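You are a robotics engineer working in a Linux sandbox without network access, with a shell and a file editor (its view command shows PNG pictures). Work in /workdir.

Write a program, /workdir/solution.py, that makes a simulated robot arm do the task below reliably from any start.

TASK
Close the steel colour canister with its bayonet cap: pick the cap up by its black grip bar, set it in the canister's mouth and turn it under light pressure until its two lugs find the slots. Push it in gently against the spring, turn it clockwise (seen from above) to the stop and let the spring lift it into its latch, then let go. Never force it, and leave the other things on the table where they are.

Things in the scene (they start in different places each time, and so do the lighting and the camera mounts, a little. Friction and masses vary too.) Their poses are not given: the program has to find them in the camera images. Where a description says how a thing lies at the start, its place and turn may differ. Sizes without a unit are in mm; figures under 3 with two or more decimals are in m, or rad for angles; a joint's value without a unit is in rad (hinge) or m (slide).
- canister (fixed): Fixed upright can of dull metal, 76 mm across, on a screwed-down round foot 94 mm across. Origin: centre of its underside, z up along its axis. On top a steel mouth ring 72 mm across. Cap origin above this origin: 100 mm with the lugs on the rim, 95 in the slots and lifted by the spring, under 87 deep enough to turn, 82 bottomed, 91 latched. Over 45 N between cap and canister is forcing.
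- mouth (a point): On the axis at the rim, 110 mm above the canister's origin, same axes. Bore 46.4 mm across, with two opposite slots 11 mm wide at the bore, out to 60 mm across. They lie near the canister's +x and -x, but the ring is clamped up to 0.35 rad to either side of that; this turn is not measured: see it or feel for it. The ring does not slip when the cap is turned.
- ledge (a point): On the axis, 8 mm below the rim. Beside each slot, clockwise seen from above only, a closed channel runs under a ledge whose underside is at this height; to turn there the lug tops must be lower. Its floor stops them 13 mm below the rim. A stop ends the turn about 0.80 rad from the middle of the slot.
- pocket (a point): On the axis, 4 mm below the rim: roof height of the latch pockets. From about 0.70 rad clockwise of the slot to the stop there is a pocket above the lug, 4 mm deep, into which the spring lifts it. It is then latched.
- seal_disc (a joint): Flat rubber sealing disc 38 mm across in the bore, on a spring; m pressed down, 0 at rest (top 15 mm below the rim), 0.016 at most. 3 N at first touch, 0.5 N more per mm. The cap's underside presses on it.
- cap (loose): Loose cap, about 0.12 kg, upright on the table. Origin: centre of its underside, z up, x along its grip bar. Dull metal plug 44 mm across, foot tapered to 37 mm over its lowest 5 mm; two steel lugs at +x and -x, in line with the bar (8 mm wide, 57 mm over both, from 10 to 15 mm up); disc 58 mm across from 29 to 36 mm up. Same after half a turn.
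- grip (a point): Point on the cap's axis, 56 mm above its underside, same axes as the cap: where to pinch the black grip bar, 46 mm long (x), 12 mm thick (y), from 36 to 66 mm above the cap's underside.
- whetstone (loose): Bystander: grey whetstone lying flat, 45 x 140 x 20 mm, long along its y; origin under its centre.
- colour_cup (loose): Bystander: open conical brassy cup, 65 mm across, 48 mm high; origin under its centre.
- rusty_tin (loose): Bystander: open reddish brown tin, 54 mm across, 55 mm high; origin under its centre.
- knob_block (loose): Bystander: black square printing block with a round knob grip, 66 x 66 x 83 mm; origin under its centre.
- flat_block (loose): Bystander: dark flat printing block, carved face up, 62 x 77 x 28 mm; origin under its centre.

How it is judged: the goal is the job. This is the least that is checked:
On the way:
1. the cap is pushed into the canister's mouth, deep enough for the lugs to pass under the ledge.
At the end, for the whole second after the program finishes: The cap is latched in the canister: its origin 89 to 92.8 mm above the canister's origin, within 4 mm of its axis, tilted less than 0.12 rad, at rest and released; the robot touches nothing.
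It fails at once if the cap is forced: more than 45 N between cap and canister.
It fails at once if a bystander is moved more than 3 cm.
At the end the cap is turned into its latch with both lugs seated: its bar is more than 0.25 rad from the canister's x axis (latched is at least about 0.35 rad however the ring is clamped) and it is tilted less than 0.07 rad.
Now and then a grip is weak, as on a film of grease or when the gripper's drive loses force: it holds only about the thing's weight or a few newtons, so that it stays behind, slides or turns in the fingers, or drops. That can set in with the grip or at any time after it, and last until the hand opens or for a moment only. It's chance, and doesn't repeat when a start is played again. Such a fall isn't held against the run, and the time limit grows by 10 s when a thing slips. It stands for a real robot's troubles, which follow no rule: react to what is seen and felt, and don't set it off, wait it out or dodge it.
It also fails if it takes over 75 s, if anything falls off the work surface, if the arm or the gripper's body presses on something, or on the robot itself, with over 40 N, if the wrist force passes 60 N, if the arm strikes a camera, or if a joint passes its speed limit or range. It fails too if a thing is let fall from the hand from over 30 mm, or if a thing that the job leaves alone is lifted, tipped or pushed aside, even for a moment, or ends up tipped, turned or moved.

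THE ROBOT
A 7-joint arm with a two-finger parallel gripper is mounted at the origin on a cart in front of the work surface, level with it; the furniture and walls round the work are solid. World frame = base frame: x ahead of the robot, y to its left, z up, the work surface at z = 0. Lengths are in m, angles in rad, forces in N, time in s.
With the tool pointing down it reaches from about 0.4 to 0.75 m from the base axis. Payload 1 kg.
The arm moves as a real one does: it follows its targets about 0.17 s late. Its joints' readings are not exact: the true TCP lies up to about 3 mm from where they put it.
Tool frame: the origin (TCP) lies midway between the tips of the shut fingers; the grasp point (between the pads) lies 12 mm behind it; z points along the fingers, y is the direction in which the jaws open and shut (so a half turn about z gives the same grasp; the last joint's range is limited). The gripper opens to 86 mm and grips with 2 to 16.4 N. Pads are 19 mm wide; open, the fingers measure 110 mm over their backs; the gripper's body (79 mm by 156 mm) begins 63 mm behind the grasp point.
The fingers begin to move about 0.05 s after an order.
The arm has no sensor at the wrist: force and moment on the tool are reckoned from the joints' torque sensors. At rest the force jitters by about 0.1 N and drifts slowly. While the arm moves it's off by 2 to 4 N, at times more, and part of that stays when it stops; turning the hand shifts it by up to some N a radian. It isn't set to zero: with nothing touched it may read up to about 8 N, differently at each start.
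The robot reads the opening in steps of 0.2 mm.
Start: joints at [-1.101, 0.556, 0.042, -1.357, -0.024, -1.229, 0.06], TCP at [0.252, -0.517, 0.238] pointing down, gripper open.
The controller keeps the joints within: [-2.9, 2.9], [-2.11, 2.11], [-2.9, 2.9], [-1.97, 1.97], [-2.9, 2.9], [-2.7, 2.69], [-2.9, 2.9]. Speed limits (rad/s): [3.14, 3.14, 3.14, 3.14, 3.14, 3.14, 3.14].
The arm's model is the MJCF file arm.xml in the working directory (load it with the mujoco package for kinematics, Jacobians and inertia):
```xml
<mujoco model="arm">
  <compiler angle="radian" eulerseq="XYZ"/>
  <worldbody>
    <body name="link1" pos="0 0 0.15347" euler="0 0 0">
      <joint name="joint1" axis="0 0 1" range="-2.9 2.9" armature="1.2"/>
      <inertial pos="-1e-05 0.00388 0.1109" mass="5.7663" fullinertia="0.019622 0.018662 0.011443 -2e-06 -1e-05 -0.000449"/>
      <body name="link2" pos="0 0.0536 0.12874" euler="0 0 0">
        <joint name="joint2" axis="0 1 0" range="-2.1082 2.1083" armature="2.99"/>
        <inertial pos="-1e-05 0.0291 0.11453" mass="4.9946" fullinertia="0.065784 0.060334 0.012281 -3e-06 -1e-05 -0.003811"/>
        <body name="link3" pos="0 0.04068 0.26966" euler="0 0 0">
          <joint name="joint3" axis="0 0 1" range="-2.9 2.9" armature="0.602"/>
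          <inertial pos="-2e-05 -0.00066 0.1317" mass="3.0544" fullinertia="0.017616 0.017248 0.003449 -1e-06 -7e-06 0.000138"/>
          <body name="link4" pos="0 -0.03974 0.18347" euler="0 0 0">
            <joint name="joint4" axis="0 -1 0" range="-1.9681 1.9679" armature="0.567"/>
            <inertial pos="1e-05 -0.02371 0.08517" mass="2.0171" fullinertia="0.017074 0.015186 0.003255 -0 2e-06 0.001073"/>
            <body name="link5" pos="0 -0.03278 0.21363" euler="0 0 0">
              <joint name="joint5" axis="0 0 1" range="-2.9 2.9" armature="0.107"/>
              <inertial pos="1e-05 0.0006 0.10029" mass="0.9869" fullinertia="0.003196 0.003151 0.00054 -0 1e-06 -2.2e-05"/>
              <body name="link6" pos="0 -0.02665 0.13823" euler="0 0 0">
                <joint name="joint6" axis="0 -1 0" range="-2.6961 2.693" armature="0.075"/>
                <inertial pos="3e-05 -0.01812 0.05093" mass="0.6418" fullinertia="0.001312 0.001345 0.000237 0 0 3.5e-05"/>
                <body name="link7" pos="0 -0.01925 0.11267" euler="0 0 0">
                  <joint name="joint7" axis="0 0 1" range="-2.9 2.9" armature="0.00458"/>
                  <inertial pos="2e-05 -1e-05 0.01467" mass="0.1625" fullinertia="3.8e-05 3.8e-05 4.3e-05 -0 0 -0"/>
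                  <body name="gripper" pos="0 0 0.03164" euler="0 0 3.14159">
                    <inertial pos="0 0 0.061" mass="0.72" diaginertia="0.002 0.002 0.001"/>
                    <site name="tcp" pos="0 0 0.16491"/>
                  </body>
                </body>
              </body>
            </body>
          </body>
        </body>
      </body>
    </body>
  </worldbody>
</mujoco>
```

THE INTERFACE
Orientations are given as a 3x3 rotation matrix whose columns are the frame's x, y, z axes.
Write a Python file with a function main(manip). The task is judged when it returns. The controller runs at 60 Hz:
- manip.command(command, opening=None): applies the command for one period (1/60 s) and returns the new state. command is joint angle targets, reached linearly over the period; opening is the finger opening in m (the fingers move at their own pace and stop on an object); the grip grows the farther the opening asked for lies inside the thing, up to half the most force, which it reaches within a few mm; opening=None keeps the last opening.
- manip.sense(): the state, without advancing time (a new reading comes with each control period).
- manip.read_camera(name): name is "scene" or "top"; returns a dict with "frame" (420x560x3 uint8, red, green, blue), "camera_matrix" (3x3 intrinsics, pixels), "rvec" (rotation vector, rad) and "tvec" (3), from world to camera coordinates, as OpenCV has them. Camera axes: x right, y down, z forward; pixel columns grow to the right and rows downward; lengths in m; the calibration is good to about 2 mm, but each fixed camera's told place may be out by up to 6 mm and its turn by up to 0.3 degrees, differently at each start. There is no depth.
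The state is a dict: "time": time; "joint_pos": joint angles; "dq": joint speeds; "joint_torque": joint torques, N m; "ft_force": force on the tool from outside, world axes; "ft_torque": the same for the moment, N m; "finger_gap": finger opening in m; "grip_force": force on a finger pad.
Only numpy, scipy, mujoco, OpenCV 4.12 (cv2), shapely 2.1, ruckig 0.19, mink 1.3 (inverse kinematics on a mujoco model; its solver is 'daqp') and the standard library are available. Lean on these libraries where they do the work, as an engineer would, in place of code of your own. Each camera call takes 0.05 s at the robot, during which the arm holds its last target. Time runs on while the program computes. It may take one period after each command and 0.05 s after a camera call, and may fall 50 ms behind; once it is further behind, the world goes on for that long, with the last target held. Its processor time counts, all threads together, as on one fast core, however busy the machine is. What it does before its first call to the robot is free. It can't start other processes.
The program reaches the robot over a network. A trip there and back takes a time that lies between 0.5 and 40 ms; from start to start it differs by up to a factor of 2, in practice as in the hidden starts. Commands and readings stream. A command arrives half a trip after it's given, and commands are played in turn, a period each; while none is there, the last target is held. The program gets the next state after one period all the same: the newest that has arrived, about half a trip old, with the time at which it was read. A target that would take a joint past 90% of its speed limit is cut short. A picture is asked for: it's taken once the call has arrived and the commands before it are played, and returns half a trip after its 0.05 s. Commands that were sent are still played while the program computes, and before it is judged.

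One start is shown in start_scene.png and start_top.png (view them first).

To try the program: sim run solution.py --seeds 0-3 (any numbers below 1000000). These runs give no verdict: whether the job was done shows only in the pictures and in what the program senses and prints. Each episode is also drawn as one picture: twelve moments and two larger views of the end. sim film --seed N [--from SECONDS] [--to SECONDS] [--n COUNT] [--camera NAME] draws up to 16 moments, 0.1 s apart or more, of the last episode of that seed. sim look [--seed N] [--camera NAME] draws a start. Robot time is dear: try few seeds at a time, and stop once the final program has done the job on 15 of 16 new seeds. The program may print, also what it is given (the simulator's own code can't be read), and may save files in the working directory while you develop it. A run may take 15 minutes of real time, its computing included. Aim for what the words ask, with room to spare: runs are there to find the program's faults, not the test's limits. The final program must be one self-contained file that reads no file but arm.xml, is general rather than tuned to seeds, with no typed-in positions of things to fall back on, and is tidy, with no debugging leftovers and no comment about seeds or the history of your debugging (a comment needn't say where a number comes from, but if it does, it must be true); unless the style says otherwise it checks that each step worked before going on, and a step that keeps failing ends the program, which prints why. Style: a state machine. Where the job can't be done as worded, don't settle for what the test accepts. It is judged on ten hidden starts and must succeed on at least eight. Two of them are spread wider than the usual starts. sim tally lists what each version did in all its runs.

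View /workdir/start_scene.png

View /workdir/start_top.png

```bash
cd /workdir; ls -la; sim --help; nproc; python -V; python -c "import matplotlib"
```

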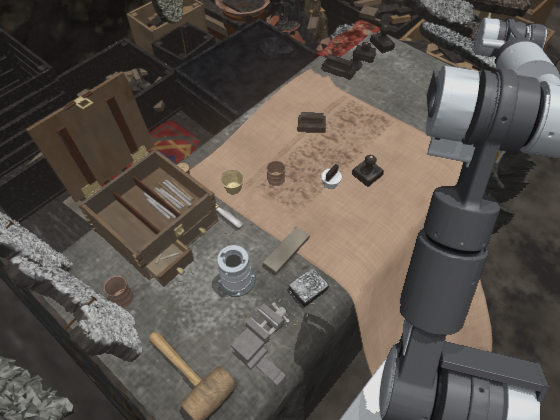

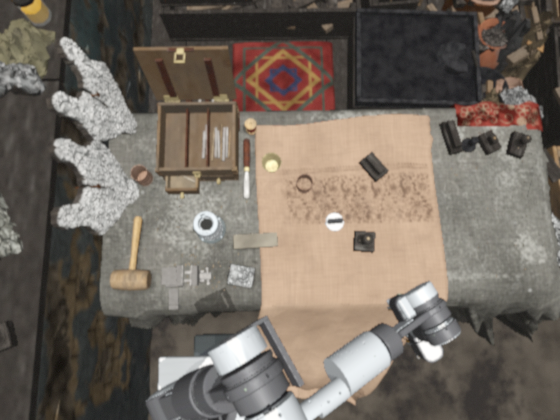

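```text
total 700
drwxr-xr-x  3 agent agent   4096 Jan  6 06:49 .
drwxr-xr-x 23 root  root    4096 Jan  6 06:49 ..
-rw-r--r--  1 agent agent   2420 Jan  1  1970 arm.xml
drwxr-xr-x  2 agent agent   4096 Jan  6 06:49 pics
-rw-r--r--  1 agent agent 362111 Jan  1  1970 start_scene.png
-rw-r--r--  1 agent agent 334084 Jan  1  1970 start_top.png
usage: sim [-h] {run,look,film,tally} ...

positional arguments:
  {run,look,film,tally}

options:
  -h, --help            show this help message and exit
4
Python 3.13.15
Traceback (most recent call last):
  File "<string>", line 1, in <module>
    import matplotlib
ModuleNotFoundError: No module named 'matplotlib'
```

```bash
cd /workdir; sim run --help; sim look --help; sim film --help; sim tally; ls pics; sim look --seed 1 --camera top; sim look --seed 1 --camera scene; ls pics
```

```text
usage: sim run [-h] [--seeds SEEDS] [--film] program

positional arguments:
  program

options:
  -h, --help     show this help message and exit
  --seeds SEEDS
  --film
usage: sim look [-h] [--seed SEED] [--camera CAMERA]

options:
  -h, --help       show this help message and exit
  --seed SEED
  --camera CAMERA
usage: sim film [-h] [--seed SEED] [--from START] [--to STOP] [--n N]
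                [--camera CAMERA]

options:
  -h, --help       show this help message and exit
  --seed SEED
  --from START
  --to STOP
  --n N
  --camera CAMERA
no runs yet
picture: /workdir/pics/look_1.png
picture: /workdir/pics/look_2.png
look_1.png
look_2.png
```

```bash
cd /workdir; mkdir -p data; cat > cap.py <<'E'
import numpy as np, pickle, time, os, hashlib
def main(manip):
    out={'s':manip.sense()}
    for n in ('scene','top'):
        out[n]=[manip.read_camera(n) for _ in range(3)]
    h=hashlib.md5(out['top'][0]['tvec'].tobytes()).hexdigest()[:6]
    pickle.dump(out,open(f'/workdir/data/c_{h}.pkl','wb'))
    print(h,out['s'])
    for n in ('scene','top'):
        print(n,{k:np.round(v,4).tolist() for k,v in out[n][0].items() if k!='frame'})
E
sim run cap.py --seeds 0-7; ls data pics
```

```text
seed 0: ran (1.65 s)
  peaks (forces smoothed over 0.04 s; joint_speed as a share of its limit): {'wrist_N': 0.13, 'joint_speed': 0.0}
  printed:
    86fbee {'time': 0.0, 'joint_pos': array([-1.1014695 ,  0.55587493,  0.04356223, -1.35714485, -0.02158004,
           -1.22937176,  0.06030502]), 'dq': array([-0.00665177, -0.00105355, -0.00373445,  0.00129283, -0.00182879,
            0.00216447,  0.00046531]), 'joint_torque': array([ -2.20202571, -43.09592997,  -3.6359551 ,  15.09714629,
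            -1.68341295,   0.56958212,   0.13227182]), 'ft_force': array([ 2.33869398,  3.12618852, -5.14904998]), 'ft_torque': array([ 0.48924323, -0.15680624,  0.12605082]), 'grip_force': 0.0, 'finger_gap': 0.085461}
    scene {'camera_matrix': [[477.0123, 0.0, 285.3089], [0.0, 477.0123, 208.404], [0.0, 0.0, 1.0]], 'rvec': [0.9064, -2.6587, 0.8357], 'tvec': [0.295, 0.462, 0.9753]}
    top {'camera_matrix': [[442.3013, 0.0, 282.4074], [0.0, 442.3013, 211.0386], [0.0, 0.0, 1.0]], 'rvec': [2.1316, -2.1257, 0.1932], 'tvec': [-0.1911, 0.5833, 1.3017]}
seed 1: ran (1.68 s)
  peaks (forces smoothed over 0.04 s; joint_speed as a share of its limit): {'wrist_N': 0.13, 'joint_speed': 0.0}
  printed:
    24e927 {'time': 0.0, 'joint_pos': array([-1.10146721,  0.55587702,  0.04355905, -1.35714712, -0.02157939,
           -1.22936573,  0.06030051]), 'dq': array([-0.00646767, -0.00058601, -0.00133254,  0.00238194, -0.00167076,
            0.00120887,  0.00082599]), 'joint_torque': array([  0.92523729, -41.19946661,  -1.33251417,  12.12991837,
            -0.3928812 ,  -0.49277844,  -0.04343696]), 'ft_force': array([ 0.08738121, -3.95620909, -1.35408353]), 'ft_torque': array([ 0.01277327,  0.01175757, -0.04669092]), 'grip_force': 0.0, 'finger_gap': 0.085461}
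    scene {'camera_matrix': [[477.0123, 0.0, 285.3089], [0.0, 477.0123, 208.404], [0.0, 0.0, 1.0]], 'rvec': [0.9866, -2.6215, 0.8345], 'tvec': [0.3179, 0.4799, 0.9704]}
    top {'camera_matrix': [[442.3013, 0.0, 282.4074], [0.0, 442.3013, 211.0386], [0.0, 0.0, 1.0]], 'rvec': [2.1232, -2.1635, 0.1715], 'tvec': [-0.1963, 0.5545, 1.3102]}
seed 2: ran (1.68 s)
  peaks (forces smoothed over 0.04 s; joint_speed as a share of its limit): {'wrist_N': 0.13, 'joint_speed': 0.0}
  printed:
    87d476 {'time': 0.0, 'joint_pos': array([-1.10146414,  0.5558771 ,  0.04356052, -1.35714506, -0.02158187,
           -1.2293639 ,  0.06030204]), 'dq': array([-4.60804066e-03, -8.37079651e-05, -1.93735284e-03,  3.75022499e-04,
           -1.82616861e-03,  5.66494913e-04,  4.36826911e-04]), 'joint_torque': array([  0.15240357, -42.71566304,  -2.05962683,  13.96817656,
            -1.09919764,  -0.11738357,   0.04509622]), 'ft_force': array([-0.1870955 , -0.70518023, -4.67849464]), 'ft_torque': array([ 0.15509171, -0.3398947 ,  0.04392935]), 'grip_force': 0.0, 'finger_gap': 0.085461}
    scene {'camera_matrix': [[477.0123, 0.0, 285.3089], [0.0, 477.0123, 208.404], [0.0, 0.0, 1.0]], 'rvec': [0.9732, -2.6351, 0.8366], 'tvec': [0.2834, 0.4782, 0.9798]}
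    top {'camera_matrix': [[442.3013, 0.0, 282.4074], [0.0, 442.3013, 211.0386], [0.0, 0.0, 1.0]], 'rvec': [2.096, -2.1592, 0.1802], 'tvec': [-0.1845, 0.5742, 1.3317]}
seed 3: ran (1.65 s)
  peaks (forces smoothed over 0.04 s; joint_speed as a share of its limit): {'wrist_N': 0.13, 'joint_speed': 0.0}
  printed:
    e5ef3b {'time': 0.0, 'joint_pos': array([-1.10146636,  0.55587669,  0.04355824, -1.35714532, -0.02157632,
           -1.22936693,  0.06030275]), 'dq': array([-0.00526519,  0.00016476, -0.00294026,  0.00066814, -0.0024361 ,
           -0.00051275,  0.00027265]), 'joint_torque': array([ -1.2268142 , -39.10679167,  -2.58324609,  11.96952832,
            -0.896199  ,  -0.12710728,   0.0836621 ]), 'ft_force': array([1.77228725, 0.64145296, 1.43232806]), 'ft_torque': array([-0.01799922, -0.12956566,  0.07454552]), 'grip_force': 0.0, 'finger_gap': 0.085461}
    scene {'camera_matrix': [[477.0123, 0.0, 285.3089], [0.0, 477.0123, 208.404], [0.0, 0.0, 1.0]], 'rvec': [1.0136, -2.6259, 0.8389], 'tvec': [0.2874, 0.4852, 0.9847]}
    top {'camera_matrix': [[442.3013, 0.0, 282.4074], [0.0, 442.3013, 211.0386], [0.0, 0.0, 1.0]], 'rvec': [2.1218, -2.149, 0.1689], 'tvec': [-0.1947, 0.5681, 1.3313]}
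seed 4: ran (1.66 s)
  peaks (forces smoothed over 0.04 s; joint_speed as a share of its limit): {'wrist_N': 0.13, 'joint_speed': 0.0}
  printed:
    b4fc2d {'time': 0.0, 'joint_pos': array([-1.10146668,  0.55587712,  0.04355987, -1.35714349, -0.02157892,
           -1.22936708,  0.0602978 ]), 'dq': array([-5.75682401e-03, -1.09121836e-03, -3.26978146e-03,  1.58974296e-03,
           -1.95325845e-03,  1.07019374e-06,  2.69387091e-04]), 'joint_torque': array([  2.65162135, -40.66823298,   0.69854867,  13.56274904,
             0.70181046,   0.42588753,   0.18756036]), 'ft_force': array([-5.14636192, -1.02043314, -1.21755995]), 'ft_torque': array([-0.18213995,  0.71645525,  0.19617438]), 'grip_force': 0.0, 'finger_gap': 0.085461}
    scene {'camera_matrix': [[477.0123, 0.0, 285.3089], [0.0, 477.0123, 208.404], [0.0, 0.0, 1.0]], 'rvec': [0.9714, -2.6417, 0.8413], 'tvec': [0.303, 0.4813, 0.9989]}
    top {'camera_matrix': [[442.3013, 0.0, 282.4074], [0.0, 442.3013, 211.0386], [0.0, 0.0, 1.0]], 'rvec': [2.0949, -2.1636, 0.1998], 'tvec': [-0.1928, 0.593, 1.291]}
seed 5: ran (1.66 s)
  peaks (forces smoothed over 0.04 s; joint_speed as a share of its limit): {'wrist_N': 0.13, 'joint_speed': 0.0}
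  printed:
    336599 {'time': 0.0, 'joint_pos': array([-1.10146618,  0.5558747 ,  0.04355928, -1.3571488 , -0.02157848,
           -1.22936995,  0.06029711]), 'dq': array([-0.00601032, -0.00164812, -0.00230898,  0.00127321, -0.00188118,
           -0.00133456, -0.00046053]), 'joint_torque': array([  1.08994989, -39.79964108,  -0.81574101,  10.99195744,
             0.0623356 ,  -1.50311414,  -0.35324132]), 'ft_force': array([ 0.14597432, -3.4698468 , -0.88434533]), 'ft_torque': array([-1.22475304,  0.04223178, -0.36066429]), 'grip_force': 0.0, 'finger_gap': 0.085461}
    scene {'camera_matrix': [[477.0123, 0.0, 285.3089], [0.0, 477.0123, 208.404], [0.0, 0.0, 1.0]], 'rvec': [0.9719, -2.6071, 0.8649], 'tvec': [0.3185, 0.4911, 0.9652]}
    top {'camera_matrix': [[442.3013, 0.0, 282.4074], [0.0, 442.3013, 211.0386], [0.0, 0.0, 1.0]], 'rvec': [2.104, -2.1455, 0.2011], 'tvec': [-0.194, 0.578, 1.323]}
seed 6: ran (1.66 s)
  peaks (forces smoothed over 0.04 s; joint_speed as a share of its limit): {'wrist_N': 0.13, 'joint_speed': 0.0}
  printed:
    bcd842 {'time': 0.0, 'joint_pos': array([-1.1014697 ,  0.55587433,  0.0435592 , -1.3571463 , -0.02158263,
           -1.22936429,  0.06030106]), 'dq': array([-5.30983499e-03, -1.18977369e-03, -3.09355747e-03,  1.68286371e-03,
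           -2.17986533e-03, -7.58455950e-05,  3.88610738e-04]), 'joint_torque': array([  0.08562817, -39.90914367,  -1.18718694,  14.34809112,
            -1.26787308,   1.35903882,  -0.76494056]), 'ft_force': array([-1.06669103,  4.59459721,  0.39829811]), 'ft_torque': array([ 0.69379095,  0.22766345, -0.76320019]), 'grip_force': 0.0, 'finger_gap': 0.085461}
    scene {'camera_matrix': [[477.0123, 0.0, 285.3089], [0.0, 477.0123, 208.404], [0.0, 0.0, 1.0]], 'rvec': [0.9273, -2.6424, 0.8426], 'tvec': [0.3284, 0.4797, 0.9955]}
    top {'camera_matrix': [[442.3013, 0.0, 282.4074], [0.0, 442.3013, 211.0386], [0.0, 0.0, 1.0]], 'rvec': [2.1558, -2.1057, 0.1792], 'tvec': [-0.2245, 0.5563, 1.3332]}
seed 7: ran (1.67 s)
  peaks (forces smoothed over 0.04 s; joint_speed as a share of its limit): {'wrist_N': 0.13, 'joint_speed': 0.0}
  printed:
    c6a172 {'time': 0.0, 'joint_pos': array([-1.10146886,  0.5558772 ,  0.04355871, -1.35714967, -0.0215789 ,
           -1.22936921,  0.06030094]), 'dq': array([-0.00533584, -0.00042165, -0.00165868,  0.00057132, -0.00197218,
            0.00074578, -0.00020206]), 'joint_torque': array([  0.34886074, -39.88441166,  -1.63606206,  11.28719786,
            -0.49124579,  -0.86795795,  -0.15856993]), 'ft_force': array([ 1.05128437, -3.14541153,  0.18548365]), 'ft_torque': array([-0.36913743, -0.13002213, -0.15923557]), 'grip_force': 0.0, 'finger_gap': 0.085461}
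    scene {'camera_matrix': [[477.0123, 0.0, 285.3089], [0.0, 477.0123, 208.404], [0.0, 0.0, 1.0]], 'rvec': [0.9675, -2.6047, 0.8702], 'tvec': [0.2899, 0.4941, 0.9584]}
    top {'camera_matrix': [[442.3013, 0.0, 282.4074], [0.0, 442.3013, 211.0386], [0.0, 0.0, 1.0]], 'rvec': [2.134, -2.1631, 0.203], 'tvec': [-0.2177, 0.5643, 1.2982]}
8 run
data:
c_24e927.pkl
c_336599.pkl
c_86fbee.pkl
c_87d476.pkl
c_b4fc2d.pkl
c_bcd842.pkl
c_c6a172.pkl
c_e5ef3b.pkl

pics:
look_1.png
look_2.png
```

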